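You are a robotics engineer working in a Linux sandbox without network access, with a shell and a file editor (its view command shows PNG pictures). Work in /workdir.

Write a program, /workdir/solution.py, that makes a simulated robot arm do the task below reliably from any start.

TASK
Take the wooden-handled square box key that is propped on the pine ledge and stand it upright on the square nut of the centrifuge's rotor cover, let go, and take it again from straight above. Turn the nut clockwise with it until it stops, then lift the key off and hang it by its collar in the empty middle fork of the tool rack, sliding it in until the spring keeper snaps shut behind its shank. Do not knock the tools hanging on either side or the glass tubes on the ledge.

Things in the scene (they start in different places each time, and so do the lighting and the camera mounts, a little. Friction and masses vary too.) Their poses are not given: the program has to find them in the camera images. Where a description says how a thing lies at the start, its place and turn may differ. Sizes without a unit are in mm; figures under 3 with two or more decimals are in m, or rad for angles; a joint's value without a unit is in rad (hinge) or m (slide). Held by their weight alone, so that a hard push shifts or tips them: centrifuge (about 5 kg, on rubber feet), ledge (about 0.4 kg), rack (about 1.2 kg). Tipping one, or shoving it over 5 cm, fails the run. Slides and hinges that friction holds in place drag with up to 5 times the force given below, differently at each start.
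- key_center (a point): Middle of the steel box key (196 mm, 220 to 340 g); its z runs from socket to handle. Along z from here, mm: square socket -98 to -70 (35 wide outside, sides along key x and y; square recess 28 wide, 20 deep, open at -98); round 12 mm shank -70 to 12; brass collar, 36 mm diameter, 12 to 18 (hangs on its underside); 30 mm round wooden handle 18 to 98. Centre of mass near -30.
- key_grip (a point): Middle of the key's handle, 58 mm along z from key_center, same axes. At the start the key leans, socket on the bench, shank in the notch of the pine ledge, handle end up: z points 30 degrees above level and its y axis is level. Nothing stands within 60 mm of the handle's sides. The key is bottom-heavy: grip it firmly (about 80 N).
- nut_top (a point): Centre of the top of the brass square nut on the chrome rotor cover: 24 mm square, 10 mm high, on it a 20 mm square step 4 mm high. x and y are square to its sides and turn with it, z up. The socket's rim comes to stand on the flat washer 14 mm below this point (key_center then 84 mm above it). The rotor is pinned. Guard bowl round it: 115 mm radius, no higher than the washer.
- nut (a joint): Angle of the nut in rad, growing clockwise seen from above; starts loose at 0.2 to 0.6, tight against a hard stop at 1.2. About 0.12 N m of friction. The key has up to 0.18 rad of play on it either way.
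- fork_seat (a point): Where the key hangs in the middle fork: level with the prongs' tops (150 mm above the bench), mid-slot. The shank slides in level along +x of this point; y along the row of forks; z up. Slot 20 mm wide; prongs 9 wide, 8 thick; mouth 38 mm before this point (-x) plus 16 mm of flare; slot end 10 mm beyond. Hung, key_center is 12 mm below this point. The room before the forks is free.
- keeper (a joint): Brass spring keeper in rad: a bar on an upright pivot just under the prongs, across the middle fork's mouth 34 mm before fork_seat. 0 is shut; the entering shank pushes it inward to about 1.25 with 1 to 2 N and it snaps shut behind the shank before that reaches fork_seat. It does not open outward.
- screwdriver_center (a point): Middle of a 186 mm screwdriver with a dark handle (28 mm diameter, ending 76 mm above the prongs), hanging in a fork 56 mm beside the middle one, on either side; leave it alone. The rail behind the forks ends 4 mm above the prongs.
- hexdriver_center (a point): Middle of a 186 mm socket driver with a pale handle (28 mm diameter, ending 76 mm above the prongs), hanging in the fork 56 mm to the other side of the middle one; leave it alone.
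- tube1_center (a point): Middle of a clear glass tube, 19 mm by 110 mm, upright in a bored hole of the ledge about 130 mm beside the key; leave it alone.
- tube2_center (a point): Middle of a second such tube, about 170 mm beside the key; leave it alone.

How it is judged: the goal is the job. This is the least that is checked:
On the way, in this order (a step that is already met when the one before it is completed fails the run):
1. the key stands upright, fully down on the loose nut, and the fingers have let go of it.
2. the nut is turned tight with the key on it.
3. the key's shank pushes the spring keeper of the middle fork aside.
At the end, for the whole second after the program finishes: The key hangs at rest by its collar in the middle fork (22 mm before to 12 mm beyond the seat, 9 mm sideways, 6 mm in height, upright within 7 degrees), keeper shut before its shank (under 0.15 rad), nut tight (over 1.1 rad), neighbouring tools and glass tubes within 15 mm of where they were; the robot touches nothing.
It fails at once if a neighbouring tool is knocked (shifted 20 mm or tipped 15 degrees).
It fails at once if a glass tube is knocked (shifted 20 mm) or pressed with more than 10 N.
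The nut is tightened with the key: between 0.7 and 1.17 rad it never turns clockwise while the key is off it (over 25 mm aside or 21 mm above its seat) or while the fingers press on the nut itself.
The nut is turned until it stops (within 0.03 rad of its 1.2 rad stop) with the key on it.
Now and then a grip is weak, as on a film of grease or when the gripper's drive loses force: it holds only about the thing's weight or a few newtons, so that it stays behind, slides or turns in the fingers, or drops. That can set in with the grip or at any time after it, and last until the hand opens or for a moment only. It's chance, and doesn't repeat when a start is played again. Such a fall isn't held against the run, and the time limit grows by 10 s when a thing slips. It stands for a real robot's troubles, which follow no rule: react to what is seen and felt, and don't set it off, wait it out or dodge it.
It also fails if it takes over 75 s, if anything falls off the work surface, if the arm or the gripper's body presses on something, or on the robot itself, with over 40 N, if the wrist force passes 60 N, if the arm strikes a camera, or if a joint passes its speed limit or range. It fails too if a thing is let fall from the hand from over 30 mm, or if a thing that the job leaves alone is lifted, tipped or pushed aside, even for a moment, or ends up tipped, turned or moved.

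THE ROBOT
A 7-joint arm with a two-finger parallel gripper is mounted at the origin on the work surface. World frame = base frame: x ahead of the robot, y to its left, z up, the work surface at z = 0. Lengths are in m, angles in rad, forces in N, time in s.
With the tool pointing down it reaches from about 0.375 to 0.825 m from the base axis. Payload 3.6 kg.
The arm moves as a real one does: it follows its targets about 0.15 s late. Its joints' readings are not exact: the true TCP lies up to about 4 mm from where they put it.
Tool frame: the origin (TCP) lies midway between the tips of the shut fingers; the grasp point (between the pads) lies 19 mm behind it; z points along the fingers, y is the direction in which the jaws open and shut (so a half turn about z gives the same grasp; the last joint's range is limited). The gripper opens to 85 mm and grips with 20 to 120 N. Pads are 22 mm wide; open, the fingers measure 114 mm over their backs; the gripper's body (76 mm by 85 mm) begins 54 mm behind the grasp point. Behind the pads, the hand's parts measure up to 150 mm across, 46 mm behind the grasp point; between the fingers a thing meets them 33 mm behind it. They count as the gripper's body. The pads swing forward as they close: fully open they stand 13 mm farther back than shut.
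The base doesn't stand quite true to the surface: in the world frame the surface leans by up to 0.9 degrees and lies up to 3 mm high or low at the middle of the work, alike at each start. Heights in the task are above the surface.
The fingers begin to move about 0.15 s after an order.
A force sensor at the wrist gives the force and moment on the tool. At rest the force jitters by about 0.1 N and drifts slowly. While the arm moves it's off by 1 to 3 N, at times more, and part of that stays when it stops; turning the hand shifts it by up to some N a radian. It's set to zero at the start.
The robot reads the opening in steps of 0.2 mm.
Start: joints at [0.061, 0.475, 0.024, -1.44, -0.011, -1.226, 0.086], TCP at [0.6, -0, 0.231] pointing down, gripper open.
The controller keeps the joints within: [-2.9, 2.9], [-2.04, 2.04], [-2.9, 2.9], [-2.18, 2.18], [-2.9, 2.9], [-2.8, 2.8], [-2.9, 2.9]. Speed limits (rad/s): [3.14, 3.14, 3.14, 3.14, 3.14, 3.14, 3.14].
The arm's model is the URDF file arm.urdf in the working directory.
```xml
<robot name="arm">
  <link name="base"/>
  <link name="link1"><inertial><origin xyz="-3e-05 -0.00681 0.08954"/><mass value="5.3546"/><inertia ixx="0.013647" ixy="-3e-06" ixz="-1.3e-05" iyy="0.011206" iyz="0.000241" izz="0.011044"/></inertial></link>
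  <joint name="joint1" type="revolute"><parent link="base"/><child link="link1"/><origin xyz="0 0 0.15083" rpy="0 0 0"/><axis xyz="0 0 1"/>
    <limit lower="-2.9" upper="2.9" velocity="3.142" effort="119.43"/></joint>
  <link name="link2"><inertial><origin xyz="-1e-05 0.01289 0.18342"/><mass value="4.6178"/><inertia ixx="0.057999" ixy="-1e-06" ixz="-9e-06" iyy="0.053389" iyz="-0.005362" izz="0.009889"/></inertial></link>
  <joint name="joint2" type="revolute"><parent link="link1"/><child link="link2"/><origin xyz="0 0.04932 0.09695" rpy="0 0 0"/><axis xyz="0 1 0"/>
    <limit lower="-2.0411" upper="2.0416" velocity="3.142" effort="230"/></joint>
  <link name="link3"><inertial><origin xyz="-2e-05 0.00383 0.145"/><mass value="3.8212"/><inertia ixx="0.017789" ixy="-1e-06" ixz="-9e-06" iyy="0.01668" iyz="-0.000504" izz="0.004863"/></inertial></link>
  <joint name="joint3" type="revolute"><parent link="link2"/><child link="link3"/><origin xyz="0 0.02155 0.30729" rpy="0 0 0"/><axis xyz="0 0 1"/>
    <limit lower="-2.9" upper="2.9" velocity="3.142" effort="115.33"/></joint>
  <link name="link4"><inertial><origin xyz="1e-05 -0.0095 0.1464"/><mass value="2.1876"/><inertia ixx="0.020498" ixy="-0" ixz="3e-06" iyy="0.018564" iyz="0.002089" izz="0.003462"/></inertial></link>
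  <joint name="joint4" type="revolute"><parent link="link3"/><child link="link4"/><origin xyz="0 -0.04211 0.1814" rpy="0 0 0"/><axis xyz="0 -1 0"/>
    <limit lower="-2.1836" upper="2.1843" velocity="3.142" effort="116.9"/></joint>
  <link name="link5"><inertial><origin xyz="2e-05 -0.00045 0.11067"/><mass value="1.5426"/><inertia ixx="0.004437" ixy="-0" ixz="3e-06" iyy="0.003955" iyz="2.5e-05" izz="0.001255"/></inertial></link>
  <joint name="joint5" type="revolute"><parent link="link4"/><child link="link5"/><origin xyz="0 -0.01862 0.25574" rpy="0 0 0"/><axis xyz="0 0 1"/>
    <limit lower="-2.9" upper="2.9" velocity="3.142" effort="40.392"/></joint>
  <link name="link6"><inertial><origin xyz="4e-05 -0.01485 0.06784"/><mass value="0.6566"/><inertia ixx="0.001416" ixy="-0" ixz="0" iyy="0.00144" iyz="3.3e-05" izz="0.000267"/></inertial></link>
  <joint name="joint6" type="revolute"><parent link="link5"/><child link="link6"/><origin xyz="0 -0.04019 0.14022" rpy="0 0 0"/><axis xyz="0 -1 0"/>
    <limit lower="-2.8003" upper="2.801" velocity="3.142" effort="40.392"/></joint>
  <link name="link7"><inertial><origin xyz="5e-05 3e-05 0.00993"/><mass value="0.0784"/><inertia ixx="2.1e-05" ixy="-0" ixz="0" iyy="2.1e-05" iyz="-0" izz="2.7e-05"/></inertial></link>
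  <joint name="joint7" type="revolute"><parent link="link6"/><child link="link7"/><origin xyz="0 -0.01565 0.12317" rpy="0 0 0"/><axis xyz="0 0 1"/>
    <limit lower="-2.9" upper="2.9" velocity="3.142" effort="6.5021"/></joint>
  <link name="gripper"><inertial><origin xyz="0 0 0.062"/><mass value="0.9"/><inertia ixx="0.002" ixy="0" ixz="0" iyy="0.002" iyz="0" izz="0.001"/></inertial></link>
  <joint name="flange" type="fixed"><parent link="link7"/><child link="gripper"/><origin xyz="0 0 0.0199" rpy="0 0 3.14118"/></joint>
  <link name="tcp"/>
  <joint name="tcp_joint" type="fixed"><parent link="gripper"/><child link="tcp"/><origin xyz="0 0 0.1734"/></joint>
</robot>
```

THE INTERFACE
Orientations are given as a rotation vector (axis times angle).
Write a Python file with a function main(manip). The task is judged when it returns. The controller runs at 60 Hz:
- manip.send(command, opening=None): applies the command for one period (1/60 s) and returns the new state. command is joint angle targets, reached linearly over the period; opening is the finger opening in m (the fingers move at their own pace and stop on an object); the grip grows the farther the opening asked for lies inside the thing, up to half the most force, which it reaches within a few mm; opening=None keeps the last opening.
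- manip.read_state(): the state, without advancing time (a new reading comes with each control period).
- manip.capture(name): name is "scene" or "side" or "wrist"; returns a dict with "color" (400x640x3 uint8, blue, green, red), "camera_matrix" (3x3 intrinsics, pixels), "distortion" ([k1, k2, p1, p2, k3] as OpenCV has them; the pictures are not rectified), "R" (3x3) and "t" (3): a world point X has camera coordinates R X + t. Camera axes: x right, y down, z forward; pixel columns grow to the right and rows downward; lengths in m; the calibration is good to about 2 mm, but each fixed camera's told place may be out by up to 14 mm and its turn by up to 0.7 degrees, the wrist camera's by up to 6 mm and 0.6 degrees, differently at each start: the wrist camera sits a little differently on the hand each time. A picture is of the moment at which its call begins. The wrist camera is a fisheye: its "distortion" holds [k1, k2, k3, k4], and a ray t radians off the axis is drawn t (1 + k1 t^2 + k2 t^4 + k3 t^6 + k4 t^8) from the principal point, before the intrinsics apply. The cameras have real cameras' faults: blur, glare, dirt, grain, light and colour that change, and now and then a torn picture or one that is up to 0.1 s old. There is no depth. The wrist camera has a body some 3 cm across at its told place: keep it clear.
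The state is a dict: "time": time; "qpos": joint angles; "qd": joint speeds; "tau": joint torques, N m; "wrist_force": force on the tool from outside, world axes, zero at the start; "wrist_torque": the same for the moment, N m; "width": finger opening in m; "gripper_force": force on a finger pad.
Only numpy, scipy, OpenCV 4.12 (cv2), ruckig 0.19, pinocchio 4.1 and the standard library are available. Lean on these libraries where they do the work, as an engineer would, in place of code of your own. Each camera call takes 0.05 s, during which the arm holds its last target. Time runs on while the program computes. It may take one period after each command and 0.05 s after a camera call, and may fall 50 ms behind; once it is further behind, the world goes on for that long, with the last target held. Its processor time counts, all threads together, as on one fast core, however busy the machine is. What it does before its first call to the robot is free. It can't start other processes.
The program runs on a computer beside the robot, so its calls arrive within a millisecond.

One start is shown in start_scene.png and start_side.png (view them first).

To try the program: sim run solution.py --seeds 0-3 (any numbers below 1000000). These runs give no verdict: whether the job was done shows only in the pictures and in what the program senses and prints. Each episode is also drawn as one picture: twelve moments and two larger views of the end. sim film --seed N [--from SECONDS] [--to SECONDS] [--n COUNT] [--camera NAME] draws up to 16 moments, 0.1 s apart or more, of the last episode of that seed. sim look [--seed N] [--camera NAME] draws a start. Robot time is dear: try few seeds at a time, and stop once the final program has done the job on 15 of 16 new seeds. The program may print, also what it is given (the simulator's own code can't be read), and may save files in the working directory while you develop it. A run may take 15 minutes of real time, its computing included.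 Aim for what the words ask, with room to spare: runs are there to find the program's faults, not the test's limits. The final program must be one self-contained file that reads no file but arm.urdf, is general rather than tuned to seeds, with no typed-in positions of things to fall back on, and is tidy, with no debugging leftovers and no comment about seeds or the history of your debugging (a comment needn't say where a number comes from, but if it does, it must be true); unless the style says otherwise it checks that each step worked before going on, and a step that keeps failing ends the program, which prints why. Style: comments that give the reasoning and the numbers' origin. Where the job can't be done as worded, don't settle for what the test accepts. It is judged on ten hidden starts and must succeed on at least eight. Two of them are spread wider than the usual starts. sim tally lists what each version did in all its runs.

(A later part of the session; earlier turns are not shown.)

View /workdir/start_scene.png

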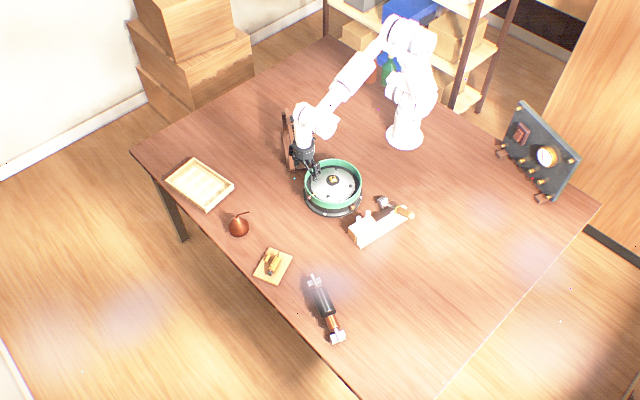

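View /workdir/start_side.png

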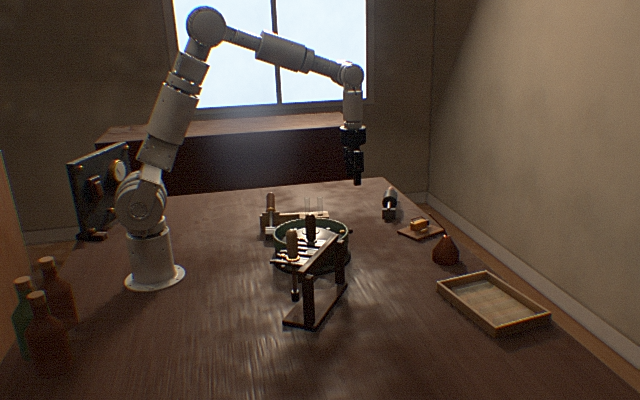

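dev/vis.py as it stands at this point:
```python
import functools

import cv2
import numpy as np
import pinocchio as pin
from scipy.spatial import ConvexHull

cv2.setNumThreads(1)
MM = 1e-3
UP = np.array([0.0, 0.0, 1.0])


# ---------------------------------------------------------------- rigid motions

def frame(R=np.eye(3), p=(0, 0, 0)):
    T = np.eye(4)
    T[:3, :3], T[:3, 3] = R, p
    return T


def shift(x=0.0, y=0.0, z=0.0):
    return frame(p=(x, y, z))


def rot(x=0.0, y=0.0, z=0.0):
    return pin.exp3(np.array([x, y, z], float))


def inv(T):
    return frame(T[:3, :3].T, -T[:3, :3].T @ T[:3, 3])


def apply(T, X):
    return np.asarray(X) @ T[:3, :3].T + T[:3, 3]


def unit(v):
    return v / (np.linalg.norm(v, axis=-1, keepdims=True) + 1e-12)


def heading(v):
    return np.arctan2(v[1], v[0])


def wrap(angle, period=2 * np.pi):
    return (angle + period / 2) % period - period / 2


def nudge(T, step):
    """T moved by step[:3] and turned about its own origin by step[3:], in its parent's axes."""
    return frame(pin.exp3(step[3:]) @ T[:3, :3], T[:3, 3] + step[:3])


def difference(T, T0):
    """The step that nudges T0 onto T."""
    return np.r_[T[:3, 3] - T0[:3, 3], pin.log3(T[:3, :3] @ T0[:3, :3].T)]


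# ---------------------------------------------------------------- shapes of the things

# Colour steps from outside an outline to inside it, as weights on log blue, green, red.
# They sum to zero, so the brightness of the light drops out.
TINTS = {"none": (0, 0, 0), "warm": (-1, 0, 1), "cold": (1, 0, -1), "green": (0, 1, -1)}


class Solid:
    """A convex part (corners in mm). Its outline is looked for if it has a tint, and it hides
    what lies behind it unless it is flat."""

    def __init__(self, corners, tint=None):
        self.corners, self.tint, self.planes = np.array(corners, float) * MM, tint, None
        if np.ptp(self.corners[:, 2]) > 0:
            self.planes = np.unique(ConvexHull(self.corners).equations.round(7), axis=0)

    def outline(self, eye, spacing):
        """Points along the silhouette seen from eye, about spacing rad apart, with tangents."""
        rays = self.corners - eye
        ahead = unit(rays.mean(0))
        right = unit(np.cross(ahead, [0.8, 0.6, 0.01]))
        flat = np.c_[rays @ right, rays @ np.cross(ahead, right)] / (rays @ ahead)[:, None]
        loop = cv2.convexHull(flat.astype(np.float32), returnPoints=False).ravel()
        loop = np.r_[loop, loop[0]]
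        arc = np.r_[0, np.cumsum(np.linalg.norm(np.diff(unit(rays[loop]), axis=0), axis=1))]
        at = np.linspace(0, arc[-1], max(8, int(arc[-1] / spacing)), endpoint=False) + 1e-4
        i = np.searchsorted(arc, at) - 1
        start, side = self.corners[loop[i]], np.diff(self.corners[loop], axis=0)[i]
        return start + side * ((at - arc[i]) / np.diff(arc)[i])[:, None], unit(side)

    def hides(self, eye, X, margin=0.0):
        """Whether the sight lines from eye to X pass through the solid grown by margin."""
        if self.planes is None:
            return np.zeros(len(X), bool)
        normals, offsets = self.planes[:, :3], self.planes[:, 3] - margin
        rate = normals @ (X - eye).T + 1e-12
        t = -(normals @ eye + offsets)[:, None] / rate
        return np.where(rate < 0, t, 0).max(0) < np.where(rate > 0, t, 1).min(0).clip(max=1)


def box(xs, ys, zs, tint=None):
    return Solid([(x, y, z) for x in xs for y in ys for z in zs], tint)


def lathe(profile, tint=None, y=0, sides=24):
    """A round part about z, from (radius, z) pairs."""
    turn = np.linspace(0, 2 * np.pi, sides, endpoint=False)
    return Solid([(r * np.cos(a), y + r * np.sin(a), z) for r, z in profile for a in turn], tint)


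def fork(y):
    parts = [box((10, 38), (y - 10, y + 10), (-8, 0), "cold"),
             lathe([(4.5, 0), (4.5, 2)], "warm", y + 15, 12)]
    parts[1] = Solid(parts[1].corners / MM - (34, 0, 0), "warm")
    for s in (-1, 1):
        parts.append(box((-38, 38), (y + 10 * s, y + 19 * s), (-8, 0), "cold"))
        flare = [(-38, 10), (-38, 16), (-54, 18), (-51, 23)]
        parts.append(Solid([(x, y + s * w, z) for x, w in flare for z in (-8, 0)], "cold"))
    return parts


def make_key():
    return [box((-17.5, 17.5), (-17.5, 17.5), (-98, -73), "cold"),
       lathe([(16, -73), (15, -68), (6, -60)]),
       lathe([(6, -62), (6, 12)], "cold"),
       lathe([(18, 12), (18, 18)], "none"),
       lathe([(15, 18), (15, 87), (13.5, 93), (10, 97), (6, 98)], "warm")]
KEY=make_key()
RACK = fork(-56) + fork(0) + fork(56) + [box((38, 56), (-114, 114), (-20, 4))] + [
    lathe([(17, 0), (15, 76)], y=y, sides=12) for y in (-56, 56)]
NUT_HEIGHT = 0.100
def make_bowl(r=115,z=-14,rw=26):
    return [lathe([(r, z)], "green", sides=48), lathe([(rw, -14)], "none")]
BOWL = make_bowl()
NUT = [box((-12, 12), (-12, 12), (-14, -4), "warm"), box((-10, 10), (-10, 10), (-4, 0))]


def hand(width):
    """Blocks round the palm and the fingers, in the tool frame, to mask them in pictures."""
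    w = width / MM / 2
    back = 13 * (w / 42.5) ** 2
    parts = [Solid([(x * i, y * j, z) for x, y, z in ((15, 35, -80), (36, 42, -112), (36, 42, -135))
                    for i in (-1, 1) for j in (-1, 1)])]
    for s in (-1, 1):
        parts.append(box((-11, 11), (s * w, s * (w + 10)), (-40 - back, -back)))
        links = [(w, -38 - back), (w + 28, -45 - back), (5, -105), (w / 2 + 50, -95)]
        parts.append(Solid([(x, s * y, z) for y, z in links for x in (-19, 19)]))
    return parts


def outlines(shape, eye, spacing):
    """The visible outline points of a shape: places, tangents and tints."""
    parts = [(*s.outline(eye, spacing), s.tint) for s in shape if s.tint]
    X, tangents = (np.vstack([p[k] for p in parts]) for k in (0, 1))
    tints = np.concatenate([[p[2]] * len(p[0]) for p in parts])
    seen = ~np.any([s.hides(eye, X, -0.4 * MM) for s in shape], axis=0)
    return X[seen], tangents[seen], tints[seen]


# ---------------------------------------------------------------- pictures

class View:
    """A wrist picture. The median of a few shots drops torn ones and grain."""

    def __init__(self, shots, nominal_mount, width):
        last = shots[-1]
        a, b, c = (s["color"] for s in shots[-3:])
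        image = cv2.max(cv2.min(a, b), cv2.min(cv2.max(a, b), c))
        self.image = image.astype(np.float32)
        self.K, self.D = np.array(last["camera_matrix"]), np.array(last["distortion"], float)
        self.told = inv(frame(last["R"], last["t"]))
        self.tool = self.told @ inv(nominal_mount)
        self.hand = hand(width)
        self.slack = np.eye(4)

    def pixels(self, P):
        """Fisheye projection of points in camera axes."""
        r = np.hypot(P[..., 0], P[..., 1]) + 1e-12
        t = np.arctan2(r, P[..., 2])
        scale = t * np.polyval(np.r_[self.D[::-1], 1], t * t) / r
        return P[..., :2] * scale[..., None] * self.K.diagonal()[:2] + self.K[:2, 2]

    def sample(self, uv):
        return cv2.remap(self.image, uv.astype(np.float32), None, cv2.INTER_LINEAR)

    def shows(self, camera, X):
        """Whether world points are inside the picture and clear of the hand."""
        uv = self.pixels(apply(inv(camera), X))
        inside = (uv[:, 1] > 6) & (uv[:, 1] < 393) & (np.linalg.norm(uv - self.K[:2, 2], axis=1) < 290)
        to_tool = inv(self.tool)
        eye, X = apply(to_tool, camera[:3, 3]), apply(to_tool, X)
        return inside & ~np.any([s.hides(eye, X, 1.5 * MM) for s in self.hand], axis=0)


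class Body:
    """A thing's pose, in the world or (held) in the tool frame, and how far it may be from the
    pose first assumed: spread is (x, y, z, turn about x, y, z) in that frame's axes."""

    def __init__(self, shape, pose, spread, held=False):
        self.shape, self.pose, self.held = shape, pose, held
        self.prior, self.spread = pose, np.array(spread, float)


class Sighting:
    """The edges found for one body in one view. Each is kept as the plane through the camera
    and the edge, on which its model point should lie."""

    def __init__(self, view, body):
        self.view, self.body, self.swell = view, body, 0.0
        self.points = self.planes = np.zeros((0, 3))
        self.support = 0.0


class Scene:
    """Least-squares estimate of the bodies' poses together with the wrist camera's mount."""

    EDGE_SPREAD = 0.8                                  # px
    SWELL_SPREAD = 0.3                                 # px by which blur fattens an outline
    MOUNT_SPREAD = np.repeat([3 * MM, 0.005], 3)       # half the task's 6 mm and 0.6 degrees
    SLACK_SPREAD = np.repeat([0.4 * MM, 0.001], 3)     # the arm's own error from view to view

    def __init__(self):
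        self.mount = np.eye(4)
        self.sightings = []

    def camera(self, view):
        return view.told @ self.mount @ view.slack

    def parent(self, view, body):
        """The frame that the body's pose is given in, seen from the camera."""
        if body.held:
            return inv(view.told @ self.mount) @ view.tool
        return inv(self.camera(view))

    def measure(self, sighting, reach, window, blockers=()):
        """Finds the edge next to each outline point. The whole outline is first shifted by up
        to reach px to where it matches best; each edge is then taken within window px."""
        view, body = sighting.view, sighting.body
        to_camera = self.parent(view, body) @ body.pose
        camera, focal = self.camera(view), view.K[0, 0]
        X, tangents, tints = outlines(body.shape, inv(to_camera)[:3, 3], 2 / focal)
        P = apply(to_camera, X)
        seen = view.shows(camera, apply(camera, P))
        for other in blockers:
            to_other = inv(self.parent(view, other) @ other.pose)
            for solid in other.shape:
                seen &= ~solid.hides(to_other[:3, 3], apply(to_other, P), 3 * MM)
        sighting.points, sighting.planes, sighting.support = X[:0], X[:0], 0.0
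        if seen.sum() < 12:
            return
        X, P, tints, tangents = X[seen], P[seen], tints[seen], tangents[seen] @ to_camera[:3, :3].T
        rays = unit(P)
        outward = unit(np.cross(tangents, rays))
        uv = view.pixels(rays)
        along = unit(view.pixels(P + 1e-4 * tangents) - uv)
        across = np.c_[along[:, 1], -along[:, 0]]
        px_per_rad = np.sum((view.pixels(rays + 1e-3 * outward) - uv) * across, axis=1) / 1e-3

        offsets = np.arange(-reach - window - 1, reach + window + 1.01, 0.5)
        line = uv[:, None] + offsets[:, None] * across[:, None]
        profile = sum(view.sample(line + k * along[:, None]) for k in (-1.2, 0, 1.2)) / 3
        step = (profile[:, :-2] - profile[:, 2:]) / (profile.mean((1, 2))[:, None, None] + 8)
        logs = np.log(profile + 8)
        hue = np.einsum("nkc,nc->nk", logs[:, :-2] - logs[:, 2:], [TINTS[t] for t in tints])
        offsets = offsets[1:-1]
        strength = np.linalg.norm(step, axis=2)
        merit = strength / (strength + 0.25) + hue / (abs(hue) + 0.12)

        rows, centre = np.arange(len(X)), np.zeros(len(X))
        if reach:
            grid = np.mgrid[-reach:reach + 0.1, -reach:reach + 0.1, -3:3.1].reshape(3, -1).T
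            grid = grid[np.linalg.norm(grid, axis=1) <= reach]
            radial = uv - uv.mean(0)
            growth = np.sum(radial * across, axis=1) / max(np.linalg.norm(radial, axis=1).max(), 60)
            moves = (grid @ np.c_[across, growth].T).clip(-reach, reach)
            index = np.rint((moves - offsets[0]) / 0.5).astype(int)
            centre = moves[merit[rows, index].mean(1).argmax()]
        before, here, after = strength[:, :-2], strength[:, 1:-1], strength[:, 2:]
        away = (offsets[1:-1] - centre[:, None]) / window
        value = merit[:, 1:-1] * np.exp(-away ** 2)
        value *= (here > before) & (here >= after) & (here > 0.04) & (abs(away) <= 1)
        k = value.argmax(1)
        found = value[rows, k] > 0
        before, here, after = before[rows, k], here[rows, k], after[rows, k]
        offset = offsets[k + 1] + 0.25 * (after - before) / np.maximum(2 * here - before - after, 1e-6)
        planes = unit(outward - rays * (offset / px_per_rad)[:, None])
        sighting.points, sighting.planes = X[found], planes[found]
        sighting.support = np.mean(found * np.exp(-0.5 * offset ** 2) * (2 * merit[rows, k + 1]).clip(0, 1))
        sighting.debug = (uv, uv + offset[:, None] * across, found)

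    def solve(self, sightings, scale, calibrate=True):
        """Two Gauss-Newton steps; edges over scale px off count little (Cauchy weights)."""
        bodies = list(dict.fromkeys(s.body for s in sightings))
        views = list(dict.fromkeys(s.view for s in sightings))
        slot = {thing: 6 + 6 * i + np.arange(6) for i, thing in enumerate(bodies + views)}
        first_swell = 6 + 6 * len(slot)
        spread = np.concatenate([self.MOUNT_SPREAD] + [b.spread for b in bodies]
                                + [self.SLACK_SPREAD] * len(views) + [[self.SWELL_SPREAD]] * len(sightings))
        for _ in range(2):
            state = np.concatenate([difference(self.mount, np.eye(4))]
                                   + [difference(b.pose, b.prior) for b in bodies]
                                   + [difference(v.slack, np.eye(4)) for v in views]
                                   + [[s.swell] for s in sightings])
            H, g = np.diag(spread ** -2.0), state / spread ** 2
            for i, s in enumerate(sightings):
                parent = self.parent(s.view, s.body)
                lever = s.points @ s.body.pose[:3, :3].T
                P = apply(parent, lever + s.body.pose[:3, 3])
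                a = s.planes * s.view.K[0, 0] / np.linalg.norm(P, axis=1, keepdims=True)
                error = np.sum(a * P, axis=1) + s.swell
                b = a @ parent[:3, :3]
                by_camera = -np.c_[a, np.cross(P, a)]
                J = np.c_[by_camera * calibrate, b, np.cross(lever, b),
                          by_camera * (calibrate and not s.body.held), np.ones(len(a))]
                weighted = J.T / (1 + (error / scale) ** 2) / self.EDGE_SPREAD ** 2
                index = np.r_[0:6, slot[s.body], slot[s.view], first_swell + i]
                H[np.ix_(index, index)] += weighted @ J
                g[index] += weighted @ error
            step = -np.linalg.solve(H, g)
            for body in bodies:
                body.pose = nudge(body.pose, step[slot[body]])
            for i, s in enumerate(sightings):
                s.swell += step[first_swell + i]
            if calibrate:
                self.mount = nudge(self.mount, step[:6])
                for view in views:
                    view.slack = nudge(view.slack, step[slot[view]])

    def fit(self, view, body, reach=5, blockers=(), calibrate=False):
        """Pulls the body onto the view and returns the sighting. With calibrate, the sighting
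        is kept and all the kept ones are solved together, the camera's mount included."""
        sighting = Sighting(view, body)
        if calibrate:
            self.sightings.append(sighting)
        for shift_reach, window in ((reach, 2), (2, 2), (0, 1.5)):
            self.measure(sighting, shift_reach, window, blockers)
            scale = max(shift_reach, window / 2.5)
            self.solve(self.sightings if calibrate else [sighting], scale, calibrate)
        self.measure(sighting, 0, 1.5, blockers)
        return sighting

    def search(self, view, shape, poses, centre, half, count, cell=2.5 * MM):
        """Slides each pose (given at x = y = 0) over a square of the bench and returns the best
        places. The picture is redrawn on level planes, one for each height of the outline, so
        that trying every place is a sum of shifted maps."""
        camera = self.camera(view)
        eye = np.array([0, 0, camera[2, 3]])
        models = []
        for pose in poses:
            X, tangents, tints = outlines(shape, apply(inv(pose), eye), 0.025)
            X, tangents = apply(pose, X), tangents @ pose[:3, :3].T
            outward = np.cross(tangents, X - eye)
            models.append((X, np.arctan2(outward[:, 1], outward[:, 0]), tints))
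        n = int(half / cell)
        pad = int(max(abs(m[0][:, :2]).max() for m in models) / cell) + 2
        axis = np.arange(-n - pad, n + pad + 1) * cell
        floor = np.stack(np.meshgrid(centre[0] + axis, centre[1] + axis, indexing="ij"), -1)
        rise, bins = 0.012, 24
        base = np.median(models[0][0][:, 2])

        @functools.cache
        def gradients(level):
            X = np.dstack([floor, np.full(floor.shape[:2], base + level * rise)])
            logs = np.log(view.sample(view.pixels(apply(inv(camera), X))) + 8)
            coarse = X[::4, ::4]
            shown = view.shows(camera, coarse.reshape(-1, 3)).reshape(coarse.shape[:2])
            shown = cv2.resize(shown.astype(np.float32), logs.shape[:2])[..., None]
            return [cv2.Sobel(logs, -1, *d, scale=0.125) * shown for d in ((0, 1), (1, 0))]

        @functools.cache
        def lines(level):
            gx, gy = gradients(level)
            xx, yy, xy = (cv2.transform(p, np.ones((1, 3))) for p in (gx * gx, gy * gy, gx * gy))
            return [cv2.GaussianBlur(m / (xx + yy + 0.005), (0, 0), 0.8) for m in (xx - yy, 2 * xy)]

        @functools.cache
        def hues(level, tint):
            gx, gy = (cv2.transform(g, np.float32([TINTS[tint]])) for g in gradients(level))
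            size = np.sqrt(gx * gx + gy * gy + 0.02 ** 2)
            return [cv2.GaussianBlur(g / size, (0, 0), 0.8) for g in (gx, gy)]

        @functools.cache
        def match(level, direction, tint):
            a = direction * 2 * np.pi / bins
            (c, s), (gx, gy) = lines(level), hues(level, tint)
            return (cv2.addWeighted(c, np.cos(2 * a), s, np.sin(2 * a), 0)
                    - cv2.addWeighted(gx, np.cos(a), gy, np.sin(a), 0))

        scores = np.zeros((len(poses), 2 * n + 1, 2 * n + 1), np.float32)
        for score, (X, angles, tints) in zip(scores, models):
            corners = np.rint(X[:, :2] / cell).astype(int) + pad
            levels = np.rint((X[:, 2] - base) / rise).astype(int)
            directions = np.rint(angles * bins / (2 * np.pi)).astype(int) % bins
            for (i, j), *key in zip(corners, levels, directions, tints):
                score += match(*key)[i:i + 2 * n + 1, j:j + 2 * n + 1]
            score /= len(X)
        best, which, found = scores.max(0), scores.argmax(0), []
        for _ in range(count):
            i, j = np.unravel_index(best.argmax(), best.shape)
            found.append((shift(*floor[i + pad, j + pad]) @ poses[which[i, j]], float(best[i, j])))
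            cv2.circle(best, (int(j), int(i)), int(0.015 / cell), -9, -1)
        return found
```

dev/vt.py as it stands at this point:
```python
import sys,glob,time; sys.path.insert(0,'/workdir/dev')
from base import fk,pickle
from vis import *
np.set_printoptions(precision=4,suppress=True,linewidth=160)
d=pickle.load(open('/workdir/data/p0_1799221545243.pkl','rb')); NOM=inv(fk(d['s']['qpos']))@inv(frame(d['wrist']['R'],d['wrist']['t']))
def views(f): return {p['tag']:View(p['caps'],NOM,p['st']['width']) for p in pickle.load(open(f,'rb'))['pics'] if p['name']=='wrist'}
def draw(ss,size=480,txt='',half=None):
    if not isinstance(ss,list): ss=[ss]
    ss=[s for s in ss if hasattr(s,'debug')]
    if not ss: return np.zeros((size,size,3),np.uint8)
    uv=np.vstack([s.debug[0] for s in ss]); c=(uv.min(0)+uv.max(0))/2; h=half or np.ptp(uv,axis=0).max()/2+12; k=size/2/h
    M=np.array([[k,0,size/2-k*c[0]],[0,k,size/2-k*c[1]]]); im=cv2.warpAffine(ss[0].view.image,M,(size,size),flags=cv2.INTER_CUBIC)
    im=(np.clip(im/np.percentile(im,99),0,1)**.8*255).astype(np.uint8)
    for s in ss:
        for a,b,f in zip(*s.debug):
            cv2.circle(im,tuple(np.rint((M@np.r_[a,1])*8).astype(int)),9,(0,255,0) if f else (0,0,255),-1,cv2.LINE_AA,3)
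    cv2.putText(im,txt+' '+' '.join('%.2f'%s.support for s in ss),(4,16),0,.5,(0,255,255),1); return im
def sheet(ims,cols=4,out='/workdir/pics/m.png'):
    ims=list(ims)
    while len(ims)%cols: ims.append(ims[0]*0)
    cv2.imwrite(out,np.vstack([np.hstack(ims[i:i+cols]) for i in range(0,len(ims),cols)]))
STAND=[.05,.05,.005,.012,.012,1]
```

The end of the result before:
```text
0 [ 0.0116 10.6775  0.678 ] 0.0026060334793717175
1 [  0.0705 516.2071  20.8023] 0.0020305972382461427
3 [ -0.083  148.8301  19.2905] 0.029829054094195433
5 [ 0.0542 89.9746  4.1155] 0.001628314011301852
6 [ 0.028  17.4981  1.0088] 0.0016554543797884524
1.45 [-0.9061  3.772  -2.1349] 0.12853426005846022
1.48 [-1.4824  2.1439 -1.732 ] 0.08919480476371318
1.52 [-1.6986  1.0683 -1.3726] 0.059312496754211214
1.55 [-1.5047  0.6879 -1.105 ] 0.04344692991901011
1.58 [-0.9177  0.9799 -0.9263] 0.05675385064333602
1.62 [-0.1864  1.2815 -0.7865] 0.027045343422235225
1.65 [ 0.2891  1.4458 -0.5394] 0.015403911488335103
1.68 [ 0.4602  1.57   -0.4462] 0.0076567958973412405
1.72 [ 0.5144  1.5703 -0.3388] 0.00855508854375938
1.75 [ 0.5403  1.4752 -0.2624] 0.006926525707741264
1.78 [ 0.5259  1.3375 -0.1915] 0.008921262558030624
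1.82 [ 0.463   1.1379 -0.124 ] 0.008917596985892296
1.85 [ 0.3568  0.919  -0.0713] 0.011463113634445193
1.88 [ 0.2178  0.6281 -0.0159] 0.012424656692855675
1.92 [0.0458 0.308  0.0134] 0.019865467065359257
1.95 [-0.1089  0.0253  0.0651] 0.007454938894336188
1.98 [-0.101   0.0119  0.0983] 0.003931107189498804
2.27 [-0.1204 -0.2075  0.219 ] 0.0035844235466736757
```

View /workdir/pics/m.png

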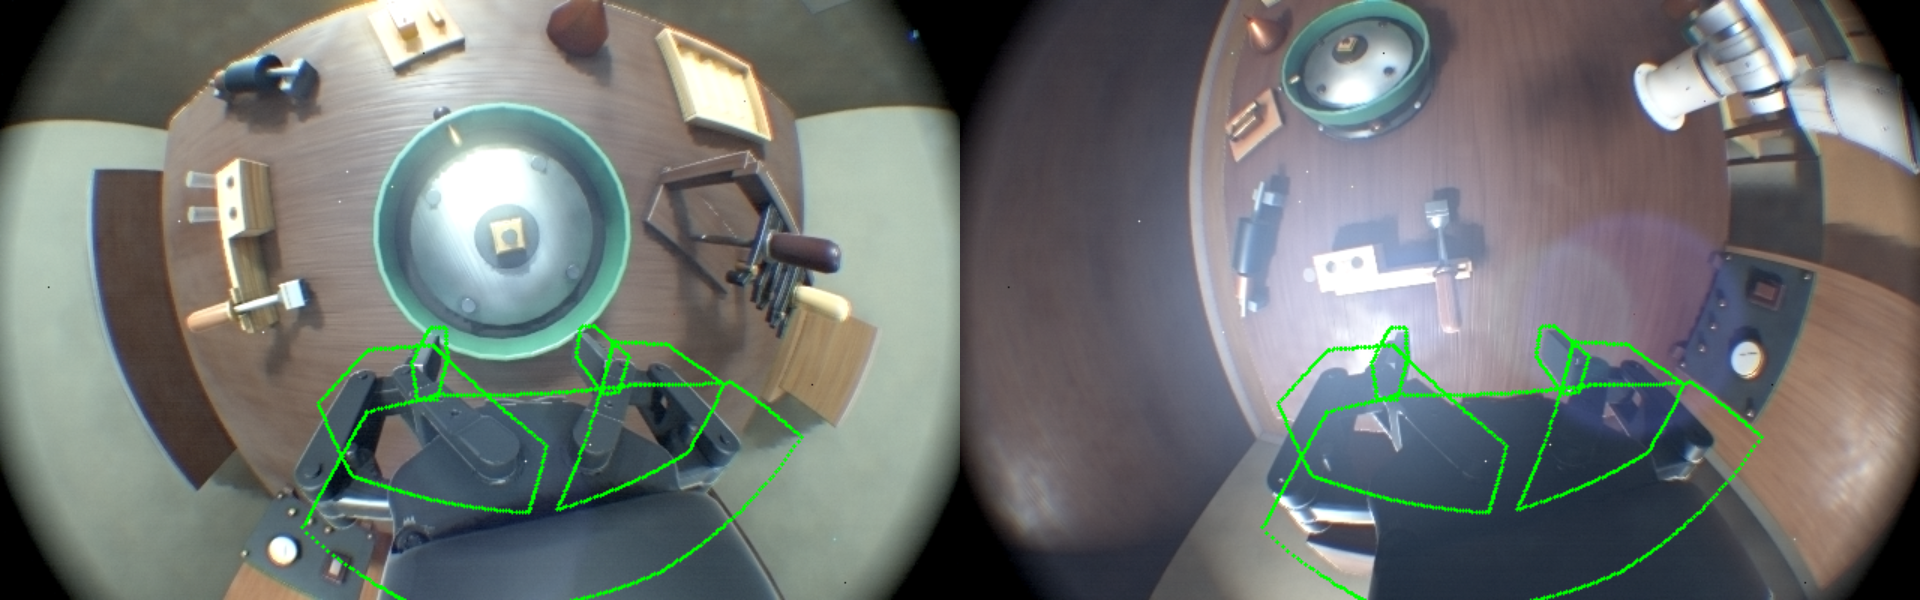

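```bash
cd /workdir; python3 - <<'E'
s=open('dev/vis.py').read()
s=s.replace("from scipy.spatial import ConvexHull","from scipy.interpolate import CubicSpline\nfrom scipy.spatial import ConvexHull")
a=s.index("def lathe("); b=s.index("def hand(")
s=s[:a]+'''def lathe(profile, tint=None, x=0, y=0, sides=24):
    """A round upright part, from (radius, z) pairs."""
    turn = np.linspace(0, 2 * np.pi, sides, endpoint=False)
    return Solid([(x + r * np.cos(a), y + r * np.sin(a), z) for r, z in profile for a in turn], tint)


def fork(y):
    parts = [box((10, 38), (y - 10, y + 10), (-8, 0), "cold"),          # slot end
             lathe([(4.5, 0), (4.5, 2)], "warm", -34, y + 15, 12)]      # keeper's pivot
    for s in (-1, 1):
        flare = [(-38, 10), (-38, 16), (-54, 18), (-51, 23)]
        parts.append(box((-38, 38), (y + 10 * s, y + 19 * s), (-8, 0), "cold"))
        parts.append(Solid([(x, y + s * w, z) for x, w in flare for z in (-8, 0)], "cold"))
    return parts


# Sizes are the task's; those that it leaves out were measured in wrist pictures.
# The frames are key_center, fork_seat and nut_top.
KEY = [box((-17.5, 17.5), (-17.5, 17.5), (-98, -72), "cold"),           # socket
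       lathe([(16, -72), (15, -68), (6, -60)]),                         # its shoulder
       lathe([(6, -62), (6, 12)], "cold"),                              # shank
       lathe([(18, 12), (18, 18)], "none"),                             # collar
       lathe([(15, 18), (15, 87), (13.5, 93), (10, 97), (6, 98)], "warm")]
RACK = (fork(-56) + fork(0) + fork(56) + [box((38, 56), (-114, 114), (-20, 4))]
        + [lathe([(17, 0), (15, 76)], y=y, sides=12) for y in (-56, 56)])
NUT = [box((-12, 12), (-12, 12), (-14, -4), "warm"), box((-10, 10), (-10, 10), (-4, 0))]
BOWL = [lathe([(114.5, -14.5)], "green", sides=48),                     # rim, outer edge
        lathe([(109.5, -14.5)], "none", sides=48),                      # rim, inner edge
        lathe([(90, -43.5)], "none", sides=48),                         # edge of the rotor cover
        lathe([(27, -14), (27, -19)], "none")]                          # washer
NUT_HEIGHT, FORK_HEIGHT = 0.105, 0.150


'''+s[b:]
open('dev/vis.py','w').write(s)
E
cat > dev/ctl.py <<'E'


# ---------------------------------------------------------------- the arm

RATE = 60
GRASP_POINT = shift(z=-19 * MM)
POINTING_DOWN = np.diag([1.0, -1.0, -1.0])


def tool_pose(point, yaw, lean=0.0):
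    """The tool with its grasp point at point and its camera side towards yaw. A lean above zero
    points the fingers from straight down towards the camera side."""
    return frame(rot(z=yaw) @ rot(y=-lean) @ POINTING_DOWN, point) @ inv(GRASP_POINT)


def ease(u):
    """Minimum-jerk progress: peak speed 1.875 and peak acceleration 5.77 for a unit move."""
    u = np.clip(u, 0, 1)
    return u ** 3 * (10 - 15 * u + 6 * u * u)


class Failed(Exception):
    """The job cannot go on."""


class Arm:
    # The controller's limits less a margin. Joint 6 stays bent one way, clear of the wrist's
    # singularity and not so far that the camera nears the forearm.
    LOW = np.array([-2.8, -1.9, -2.8, -2.12, -2.8, -2.35, -2.8])
    HIGH = np.array([2.8, 1.9, 2.8, -0.25, 2.8, -0.2, 2.8])
    JOINT_SPEED = 2.4

    def __init__(self, manip, model):
        self.manip, self.model, self.data = manip, model, model.createData()
        self.tcp = model.getFrameId("tcp")
        self.state = manip.read_state()
        self.q = np.array(self.state["qpos"])
        self.zero = np.zeros(6)

    def fk(self, q):
        pin.framesForwardKinematics(self.model, self.data, np.asarray(q, float))
        return self.data.oMf[self.tcp].homogeneous.copy()

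    def ik(self, T, seed):
        """Newton's method with joint 3 held at the seed's value; None if it finds nothing."""
        q, free = np.array(seed, float), [0, 1, 3, 4, 5, 6]
        for _ in range(25):
            error = difference(T, self.fk(q))
            if abs(error).max() < 2e-5:
                return q
            J = pin.computeFrameJacobian(self.model, self.data, q, self.tcp, pin.LOCAL_WORLD_ALIGNED)[:, free]
            step = np.linalg.solve(J.T @ J + 1e-6 * np.eye(6), J.T @ error)
            q[free] += step / max(1, abs(step).max() / 0.5)
        return None

    def allowed(self, q, margin=0.0):
        return q is not None and np.all(q > self.LOW + margin) and np.all(q < self.HIGH - margin)

    def postures(self, poses, also=()):
        """(joints, index into poses) for every way to reach one of the poses, the handiest first.
        Swinging the elbow (joint 3) gets round the gap in joint 7's range. The moves in also
        (world shifts) must be possible from there."""
        found = []
        for index, T in enumerate(poses):
            bearing = heading(T[:3, 3] - 0.3 * T[:3, 2])
            for swing in (0, 0.5, -0.5, 1.0, -1.0):
                q = self.ik(T, [bearing - 0.7 * swing, 0.4, swing, -1.5, 0, -1.2,
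                                wrap(bearing - heading(T[:3, 0] - T[:3, 2] * np.sign(T[2, 0])))])
                if q is None:
                    continue
                q[6] = wrap(q[6])
                if self.allowed(q, 0.04) and all(self.allowed(self.ik(move @ T, q), 0.02) for move in also):
                    cramped = np.maximum(0.35 - np.minimum(q - self.LOW, self.HIGH - q), 0).sum()
                    found.append((abs(q - self.q).max() + abs(swing) + 2 * cramped, q, index))
        return [f[1:] for f in sorted(found, key=lambda f: f[0])]

    @property
    def target(self):
        return self.fk(self.q)

    @property
    def pose(self):
        return self.fk(self.state["qpos"])

    @property
    def wrench(self):
        return np.r_[self.state["wrist_force"], self.state["wrist_torque"]] - self.zero

    def send(self, q, opening=None):
        self.q = q
        self.state = self.manip.send(q, opening)

    def servo(self, T):
        q = self.ik(T, self.q)
        if not self.allowed(q, -0.05) or abs(q - self.q).max() > self.JOINT_SPEED / RATE:
            raise Failed("a move left the arm's reach")
        self.send(q)

    def wait(self, seconds, opening=None):
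        for _ in range(max(1, round(seconds * RATE))):
            self.send(self.q, opening)

    def settle(self):
        """Waits out the arm's lag and its creep afterwards."""
        self.wait(0.25)
        for _ in range(30):
            if abs(np.array(self.state["qd"])).max() < 0.012:
                break
            self.send(self.q)

    def tare(self):
        readings = []
        for _ in range(5):
            self.send(self.q)
            readings.append(self.wrench)
        self.zero = self.zero + np.mean(readings, axis=0)

    def line(self, T, speed=0.25, stop=None):
        """Moves straight to T. Halts and returns False if stop() comes true on the way."""
        start = self.target
        step = difference(T, start)
        length = max(np.linalg.norm(step[:3]), 0.15 * np.linalg.norm(step[3:]))
        ticks = int(RATE * max(1.875 * length / speed, np.sqrt(5.77 * length / 1.5), 0.15))
        for k in range(1, ticks + 1):
            self.servo(nudge(start, step * ease(k / ticks)))
            if stop and stop():
                return False
        return True

    def plan(self, goal, via, accel):
        """Joint targets that take the TCP through the via points to the posture goal, or None.
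        Each leg begins before the last has ended, which rounds the corners. The hand turns on
        the longest level leg, the way the joints themselves would take it."""
        legs = np.diff([self.target[:3, 3], *via, self.fk(goal)[:3, 3]], axis=0)
        times = np.sqrt(5.77 * np.linalg.norm(legs, axis=1) / accel) + 0.01
        main = np.argmax(np.linalg.norm(legs[:, :2], axis=1) - 1e-3 * abs(legs[:, 2]))
        times[main] = max(times[main], 1.875 * abs(goal - self.q).max() / self.JOINT_SPEED, 0.4)
        overlaps = 0.45 * np.minimum(times[:-1], times[1:])
        starts = np.r_[0, np.cumsum(times[:-1] - overlaps)]
        knots = np.linspace(0, starts[-1] + times[-1], 30)
        origin, path, bend = self.target[:3, 3], [], 0
        for t in knots:
            done = ease((t - starts) / times)
            straight = self.q + (goal - self.q) * done[main]
            q = self.ik(frame(self.fk(straight)[:3, :3], origin + done @ legs), straight + bend)
            if not self.allowed(q, -0.05):
                return None
            path.append(q)
            bend = q - straight
        spline = CubicSpline(knots, path, bc_type="clamped")
        stretch = max(1, abs(spline(knots, 1)).max() / self.JOINT_SPEED)
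        return spline(np.linspace(0, knots[-1], int(knots[-1] * stretch * RATE) + 2)[1:])

    def travel(self, poses, height, via=(), also=(), accel=2.5, stop=None):
        """Goes to the handiest of the poses, crossing with the TCP no lower than height, and
        returns that pose's index. via lists (x, y) points to pass."""
        for goal, index in self.postures(poses, also):
            start, end = self.target[:3, 3], poses[index][:3, 3]
            points = [np.r_[start[:2], max(start[2], height)], *(np.r_[p[:2], height] for p in via),
                      np.r_[end[:2], max(end[2], height)]]
            path = self.plan(goal, points, accel)
            if path is not None:
                for q in path:
                    self.send(q)
                return index
        raise Failed("no way for the arm to reach a pose")

    def grip(self):
        """Shuts the fingers and returns the opening they come to rest at."""
        self.wait(0.3, 0.0)
        for _ in range(RATE):
            before = self.state["width"]
            self.wait(0.07)
            if abs(self.state["width"] - before) < 0.3 * MM:
                break
        return self.state["width"]

    def release(self, opening):
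        self.send(self.q, opening)
        for _ in range(RATE):
            if self.state["width"] > min(opening - 3 * MM, 0.045):
                return
            self.send(self.q)
        raise Failed("the fingers did not open")


# ---------------------------------------------------------------- the job

OPEN = 0.065
CLEAR = 0.27            # TCP height that clears the hanging tools (their tops are at 0.226)
UPRIGHT = (0.05, 0.05, 0.006, 0.012, 0.012, 1.0)
SEATED = shift(z=84 * MM)


class Job:
    def __init__(self, manip, model):
        self.manip, self.arm, self.scene = manip, Arm(manip, model), Scene()
        shot = manip.capture("wrist")
        self.mount = inv(self.arm.pose) @ inv(frame(shot["R"], shot["t"]))

    def say(self, text):
        print(f"{self.arm.state['time']:5.1f} s  {text}")

    def look(self):
        self.arm.settle()
        shots = [self.manip.capture("wrist") for _ in range(3)]
        return View(shots, self.mount, self.arm.state["width"])

    def above(self, point, yaw, height):
        """The tool pose, TCP at height, that puts the camera over point."""
        T = tool_pose((0, 0, 0), yaw)
        return frame(T[:3, :3], np.r_[(point - T[:3, :3] @ self.mount[:3, 3])[:2], height])

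    def best(self, view, bodies, reach, keep=3, blockers=()):
        """Fits the likeliest few of the guesses and returns the best sighting."""
        guesses = [Sighting(view, body) for body in bodies]
        if len(guesses) > keep:
            for guess in guesses:
                self.scene.measure(guess, 0, 2, blockers)
            guesses.sort(key=lambda s: -s.support)
        return max((self.scene.fit(view, s.body, reach, blockers) for s in guesses[:keep]),
                   key=lambda s: s.support)

    def find(self, view, shape, poses, centre, half, spread=UPRIGHT, accept=lambda pose: True):
        places = self.scene.search(view, shape, poses, centre, half, 8)
        places = [(p, s) for p, s in places if accept(p)][:3]
        print([round(s, 2) for p, s in places])
        return self.best(view, [Body(shape, p, spread) for p, s in places], 3)

    def survey(self):
        arm, scene = self.arm, self.scene
        arm.send(arm.q, 0.085)
        arm.travel([self.above((0.47, -0.32, 0), -0.55, 0.28)], CLEAR)
        view = self.look()
        poses = [frame(rot(z=a), (0, 0, FORK_HEIGHT)) for a in np.arange(-1.7, 0.6, 0.06)]
        self.rack = self.find(view, RACK, poses, (0.5, -0.33), 0.22).body
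        bowl = self.find(view, BOWL[:2], [shift(z=NUT_HEIGHT)], (0.57, 0), 0.25).body
        scene.fit(view, self.rack, 2, calibrate=True)
        seat = self.rack.pose
        arm.travel([tool_pose(apply(seat, (-0.105, 0, 0.06)), heading(seat[:3, 0]))], CLEAR)
        s = scene.fit(self.look(), self.rack, 5, calibrate=True)
        self.say(f"rack {self.rack.pose[:3, 3]} {s.support:.2f}")

        arm.travel([self.above(bowl.pose[:3, 3], 0.3, 0.15)], CLEAR - 0.02)
        view = self.look()
        bowl = Body(BOWL, bowl.pose, UPRIGHT)
        scene.fit(view, bowl, 8)
        turns = [Body(NUT, bowl.pose @ frame(rot(z=a)), (0.001,) * 3 + (0.005, 0.005, 0.2)) for a in np.arange(8) * np.pi / 16]
        nut = self.best(view, turns, 0).body
        self.nut = Body(BOWL + NUT, frame(rot(z=heading(nut.pose[:3, 0])), np.r_[bowl.pose[:2, 3], NUT_HEIGHT]), UPRIGHT)
        self.nut.pose = nut.pose
        scene.fit(view, self.nut, 3, calibrate=True)
        arm.travel([self.above(self.nut.pose[:3, 3], -1.7, 0.17)], 0.15)
        s = scene.fit(self.look(), self.nut, 8, calibrate=True)
        self.say(f"nut {self.nut.pose[:3, 3]} {heading(self.nut.pose[:3, 0]):.3f} {s.support:.2f} mount {difference(scene.mount, np.eye(4)) * 1e3}")

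    def find_key(self):
        arm, scene = self.arm, self.scene
        arm.travel([self.above((0.47, 0.37, 0), -1.57, 0.25)], 0.17)
        view = self.look()
        poses = [frame(rot(z=a) @ rot(y=np.pi / 3), (0, 0, 0.0642)) for a in np.arange(0, 2 * np.pi, 0.1)]
        s = self.find(view, KEY, poses, (0.48, 0.33), 0.22,
                      accept=lambda p: np.linalg.norm((p - self.nut.pose)[:2, 3]) > 0.14)
        scene.fit(view, s.body, 2, calibrate=True)
        self.say(f"key {s.body.pose[:3, 3]} {s.support:.2f}")
        return s.body

    def pick(self, key):
        arm, scene = self.arm, self.scene

        def grasp():
            axis = key.pose[:3, 2]
            lean = np.radians(40) - np.arcsin(axis[2])
            return tool_pose(apply(key.pose, (0, 0, 0.056)), heading(-axis), lean) @ shift(z=-3 * MM)
        arm.send(arm.q, OPEN)
        arm.travel([grasp() @ shift(z=-0.055)], 0.15, also=[shift(z=-0.055), shift(z=0.12)])
        s = scene.fit(self.look(), key, 5, calibrate=True)
        self.say(f"key {key.pose[:3, 3]} {s.support:.2f} mount {difference(scene.mount, np.eye(4)) * 1e3}")
        arm.tare()
        arm.line(grasp())
        arm.wait(0.1)
        width = arm.grip()
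        self.say(f"width {width} force {arm.state['gripper_force']} {arm.wrench}")
        held = inv(arm.pose) @ key.pose
        arm.line(shift(z=0.025) @ arm.target)
        self.held = held
        s = self.check_held(self.look())
        self.say(f"held {s.support:.2f} {difference(self.held, held) * 1e3} {arm.wrench}")

    def check_held(self, view):
        body = Body(KEY, self.held, (0.002, 0.002, 0.002, 0.015, 0.03, 0.015), held=True)
        s = self.scene.fit(view, body, 4)
        self.held, self.held_body = body.pose, body
        return s

    def stand(self):
        arm, scene = self.arm, self.scene
        quarters = [frame(rot(z=k * np.pi / 2)) for k in range(4)]
        hover = shift(z=0.034) @ SEATED
        k = arm.travel([self.nut.pose @ q @ hover @ inv(self.held) for q in quarters], 0.27,
                       also=[shift(z=-0.04), shift(z=0.05)], accel=1.5)
        view = self.look()
        before = self.held
        s = self.check_held(view)
        nut = Body(BOWL + NUT, self.nut.pose, (0.003,) * 3 + (0.008, 0.008, 0.01))
        s2 = scene.fit(view, nut, 5, [self.held_body])
        self.say(f"hover {s.support:.2f} {difference(self.held, before) * 1e3} nut {s2.support:.2f} {difference(nut.pose, self.nut.pose) * 1e3} q {arm.q}")
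        seat = nut.pose @ quarters[k] @ SEATED
        arm.line(seat @ shift(z=0.018) @ inv(self.held))
        arm.settle()
        arm.tare()
        height = 0.018
        while height > -0.005 and arm.wrench[2] < 4:
            height -= 0.014 / RATE
            arm.servo(seat @ shift(z=height) @ inv(self.held))
        arm.wait(0.2)
        off = (inv(seat) @ arm.pose @ self.held)[:3, 3]
        self.say(f"touch {height} {off * 1e3} {arm.wrench}")
        self.check_held(self.look())
        if off[2] > 0.005:
            raise Failed("not seated")
        standing = arm.pose @ self.held
        arm.release(OPEN)
        return frame(seat[:3, :3], standing[:3, 3])

    def retake(self, standing):
        arm, scene = self.arm, self.scene
        top = apply(standing, (0, 0, 0.098))
        yaw = heading(top) - 0.1
        arm.travel([tool_pose(top + 0.05 * UP, yaw)], top[2] + 0.03)
        view = self.look()
        key = Body(KEY, standing, (0.003, 0.003, 0.002, 0.008, 0.008, 0.05))
        s = scene.fit(view, key, 4)
        self.say(f"standing {s.support:.2f} {difference(key.pose, standing) * 1e3}")
        arm.tare()
        T = tool_pose(apply(key.pose, (0, 0, 0.076)), yaw)
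        arm.line(T)
        arm.wait(0.1)
        width = arm.grip()
        self.say(f"width {width} force {arm.state['gripper_force']} {arm.wrench}")
        self.held = inv(arm.pose) @ key.pose

    def tighten(self):
        arm = self.arm
        T, turned = arm.target, 0
        while turned < 1.7 and arm.wrench[5] < 0.9:
            turned += 0.6 / RATE
            T[:2, 3] += np.clip(arm.wrench[:2] * 0.3e-3, -0.005, 0.005) / RATE
            arm.servo(T @ frame(rot(z=turned)))
        arm.wait(0.4)
        self.say(f"turned {turned} {arm.wrench}")
        arm.line(arm.pose @ frame(rot(z=-0.15)))
        arm.wait(0.2)
        self.say(f"backed {arm.wrench}")
        arm.line(shift(z=0.04) @ arm.target, 0.1)
        before = self.held
        s = self.check_held(self.look())
        self.say(f"lifted {s.support:.2f} {difference(self.held, before) * 1e3} {arm.wrench}")

    def hang(self):
        arm, scene = self.arm, self.scene
        seat = self.rack.pose
        turn = frame(rot(z=-np.pi / 2 - heading(inv(self.held)[:3, 0])))

        def place(x, z, y=0):
            return seat @ shift(x, y, z - 0.012) @ turn @ inv(self.held)
        side = apply(inv(seat), arm.target[:3, 3])
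        via = [apply(seat, (-0.1, np.clip(side[1], -0.18, 0.18), 0))] if side[0] > -0.08 else []
        arm.travel([place(-0.085, 0.01)], arm.target[2, 3], via, accel=1.5)
        view = self.look()
        before = self.held
        s = self.check_held(view)
        rack = Body(RACK, seat, (0.002,) * 3 + (0.005,) * 3)
        s2 = scene.fit(view, rack, 3, [self.held_body])
        self.say(f"stage {s.support:.2f} {difference(self.held, before) * 1e3} rack {s2.support:.2f} {difference(rack.pose, seat) * 1e3} q {arm.q}")
        seat = rack.pose
        arm.line(place(-0.07, 0.01))
        arm.tare()
        ok = arm.line(place(0, 0.01), 0.08, lambda: np.linalg.norm(arm.wrench[:3]) > 10)
        arm.settle()
        self.say(f"in {ok} {arm.wrench}")
        arm.tare()
        height = 0.01
        while height > -0.006 and arm.wrench[2] < 2.5:
            height -= 0.012 / RATE
            arm.servo(place(0, height))
        arm.wait(0.15)
        self.say(f"down {height} {(inv(seat) @ arm.pose @ self.held)[:3, 3] * 1e3} {arm.wrench}")
        hung = arm.pose @ self.held
        arm.release(0.05)
        arm.line(shift(z=0.07) @ arm.target)
        key = Body(KEY, hung, (0.003, 0.003, 0.002, 0.02, 0.02, 0.1))
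        s = scene.fit(self.look(), key, 4, [rack])
        self.say(f"hung {s.support:.2f} {(inv(seat) @ key.pose)[:3, 3] * 1e3}")

    def run(self):
        self.survey()
        self.pick(self.find_key())
        self.retake(self.stand())
        self.tighten()
        self.hang()


def main(manip):
    model = pin.buildModelFromUrdf("arm.urdf")
    try:
        Job(manip, model).run()
    except Failed as reason:
        print("Stopped:", reason)
E
cat dev/vis.py dev/ctl.py > solution.py
cat > dev/rec.py <<'E'
import sys,pickle,traceback,copy,importlib.util,numpy as np
spec=importlib.util.spec_from_file_location('sol','/workdir/solution.py'); S=importlib.util.module_from_spec(spec); spec.loader.exec_module(S)
np.set_printoptions(precision=3,suppress=True,linewidth=200)
class P:
    def __init__(s,m): s.m=m; s.log=[]; s.caps=[]
    def send(s,q,o=None):
        st=s.m.send(q,o); s.log.append(dict(st,cmd=np.array(q),open=o)); return st
    def read_state(s): return s.m.read_state()
    def capture(s,n):
        c=s.m.capture(n); s.caps.append(c); return c
def main(manip):
    p=P(manip); fits=[]; views=[]
    f0=S.Scene.fit; v0=S.View.__init__; m0=S.Scene.measure
    def fit(self,view,body,*a,**k):
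        p0=body.pose.copy(); s=f0(self,view,body,*a,**k)
        fits.append(dict(view=view.idx,name={id(S.KEY):'key',id(S.RACK):'rack',id(S.NUT):'nut'}.get(id(body.shape),'bowl'),held=body.held,p0=p0,pose=body.pose.copy(),prior=body.prior,spread=body.spread,mount=self.mount.copy(),support=s.support,points=s.points,slack=view.slack.copy(),cal=k.get('calibrate',False))); return s
    def vinit(self,shots,mount,width):
        v0(self,shots,mount,width); self.idx=len(views); views.append(dict(shots=shots,mount=mount,width=width,time=p.log[-1]['time']))
    S.Scene.fit=fit; S.View.__init__=vinit
    try: S.main(p)
    except Exception: traceback.print_exc(file=sys.stdout)
    finally:
        n=f"/workdir/data/r_{abs(int(p.log[0]['qpos'][0]*1e7))%100000}.pkl"; print(n,'end',round(p.log[-1]['time'],1))
        for v in views:
            a=np.median([s['color'] for s in v['shots']],0).astype(np.uint8); v['shots']=[dict(s,color=a) for s in v['shots']]
        pickle.dump(dict(log=p.log,views=views,fits=fits),open(n,'wb'))
E
cat > dev/rv.py <<'E'
import sys,pickle,glob,time,numpy as np,cv2; sys.path.insert(0,'/workdir')
from solution import *
import solution as S
np.set_printoptions(precision=3,suppress=True,linewidth=200)
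def load(i): return pickle.load(open(f'/workdir/data/r_{i}.pkl','rb'))
def mkview(v): return View(v['shots'],v['mount'],v['width'])
SH={'key':KEY,'rack':RACK,'nut':NUT,'bowl':BOWL}
def pix(view,f):
    sc=Scene(); sc.mount=f['mount']; view.slack=f['slack']; b=Body(None,f['pose'],f['spread'],f['held'])
    return view.pixels(apply(sc.parent(view,b)@b.pose,f['points']))
def tile(view,uvs,txt,size=480,full=False):
    uv=np.vstack(uvs) if len(uvs) else np.zeros((0,2))
    if len(uv)<3 or full: c=np.array([320,200]);h=200
    else: c=(uv.min(0)+uv.max(0))/2; h=np.ptp(uv,axis=0).max()/2+14
    k=size/2/h; M=np.array([[k,0,size/2-k*c[0]],[0,k,size/2-k*c[1]]]); im=cv2.warpAffine(view.image,M,(size,size),flags=cv2.INTER_CUBIC)
    im=(np.clip(im/np.percentile(im,99),0,1)**.8*255).astype(np.uint8)
    for u,col in zip(uvs,[(0,255,0),(255,0,255),(0,255,255),(255,255,0)]):
        for a in u: cv2.circle(im,tuple(np.rint((M@np.r_[a,1])*8).astype(int)),6,col,-1,cv2.LINE_AA,3)
    cv2.putText(im,txt,(4,16),0,.5,(0,0,0),3);cv2.putText(im,txt,(4,16),0,.5,(0,255,255),1); return im
def sheet(ims,cols=4,out='/workdir/pics/m.png'):
    ims=list(ims)
    while len(ims)%cols: ims.append(ims[0]*0)
    cv2.imwrite(out,np.vstack([np.hstack(ims[i:i+cols]) for i in range(0,len(ims),cols)]))
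def tiles(i,idx=None,size=480,full=False):
    d=load(i); ims=[]
    for k,v in enumerate(d['views']):
        if idx is not None and k not in idx: continue
        view=mkview(v); last={}
        for f in d['fits']:
            if f['view']==k and (f['name'] not in last or f['cal'] or f['support']>last[f['name']]['support']): last[f['name']]=f
        ims.append(tile(view,[pix(view,f) for f in last.values()],f"{i}#{k} {v['time']:.1f}s "+' '.join(f"{n} {f['support']:.2f}" for n,f in last.items()),size,full))
    return ims
if __name__=='__main__':
    idx=eval(sys.argv[2]) if len(sys.argv)>2 else None
    sheet([t for i in sys.argv[1].split(',') for t in tiles(i,idx,full=len(sys.argv)>3)])
E
sim run dev/rec.py --seeds 1
```

```text
seed 1: ran (32.72 s, 0.79 s of it while the program computed)
  peaks (forces smoothed over 0.04 s; joint_speed as a share of its limit): {'wrist_N': 23.07, 'joint_speed': 0.76}
  printed:
    [0.62, 0.43, 0.41]
    [1.04, 0.8, 0.73]
      3.1 s  rack [ 0.545 -0.3    0.154] 0.81
      7.0 s  nut [ 0.559 -0.006  0.105] 0.201 0.94 mount [ 4.784 -3.015  0.247  2.221  0.697  0.691]
    [0.98, 0.57, 0.55]
      8.4 s  key [0.488 0.348 0.06 ] 0.80
      9.8 s  key [0.487 0.348 0.059] 0.76 mount [ 4.615 -3.289  0.022  1.057  1.     2.711]
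     11.1 s  width 0.028665 force 58.980664014816284 [ 0.175 -0.408  1.055 -0.131 -0.049  0.012]
     11.7 s  held 0.79 [ -0.456   0.299  -0.192   4.202 -16.646  12.287] [-0.049 -0.477 -3.204  0.35   0.039 -0.002]
     14.0 s  hover 0.70 [-0.048  0.086 -0.815  6.114 12.663 -2.279] nut 0.90 [-0.083 -1.241 -0.752  1.949 -5.057  1.401] q [-0.311  0.62   0.    -1.298  0.725 -1.693  0.962]
     16.5 s  touch -0.003466666666666668 [ 0.861 -0.15  -1.445] [-0.268 -0.307 10.522  1.206  0.418  0.01 ]
     18.8 s  standing 0.69 [  4.583  -1.394  -0.057  -3.587  -9.665 -15.115]
     20.1 s  width 0.028665 force 58.86962592601776 [-0.008 -0.474  3.025 -0.393  0.001 -0.007]
     22.8 s  turned 1.390000000000001 [-6.712 -0.64  20.178 -0.379  0.917  1.235]
     23.3 s  backed [-5.913 -0.109 13.113 -0.108  0.567  0.046]
     24.3 s  lifted 0.60 [ 2.58   0.935 -2.175  1.581 15.571  0.233] [-4.456  0.116 -3.14  -0.003  0.023 -0.084]
     26.2 s  stage 0.78 [ -4.526  -0.091  -0.645   3.528 -28.958  -3.039] rack 0.74 [-2.052 -0.253  1.515 -0.969 -3.541 -1.307] q [-0.452  0.377  0.    -1.662  0.03  -1.078  1.54 ]
     28.5 s  in True [ 0.211 -0.103  1.04   0.04   0.014  0.003]
     29.9 s  down -0.004200000000000001 [  0.569   0.02  -14.501] [-1.36   1.165 10.83   0.231  0.403 -0.011]
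     31.1 s  hung 0.82 [  1.192   1.274 -15.416]
    /workdir/data/r_69508.pkl end 31.1
seed 1 drawn, picture: /workdir/pics/film_18_1.png
1 run
```

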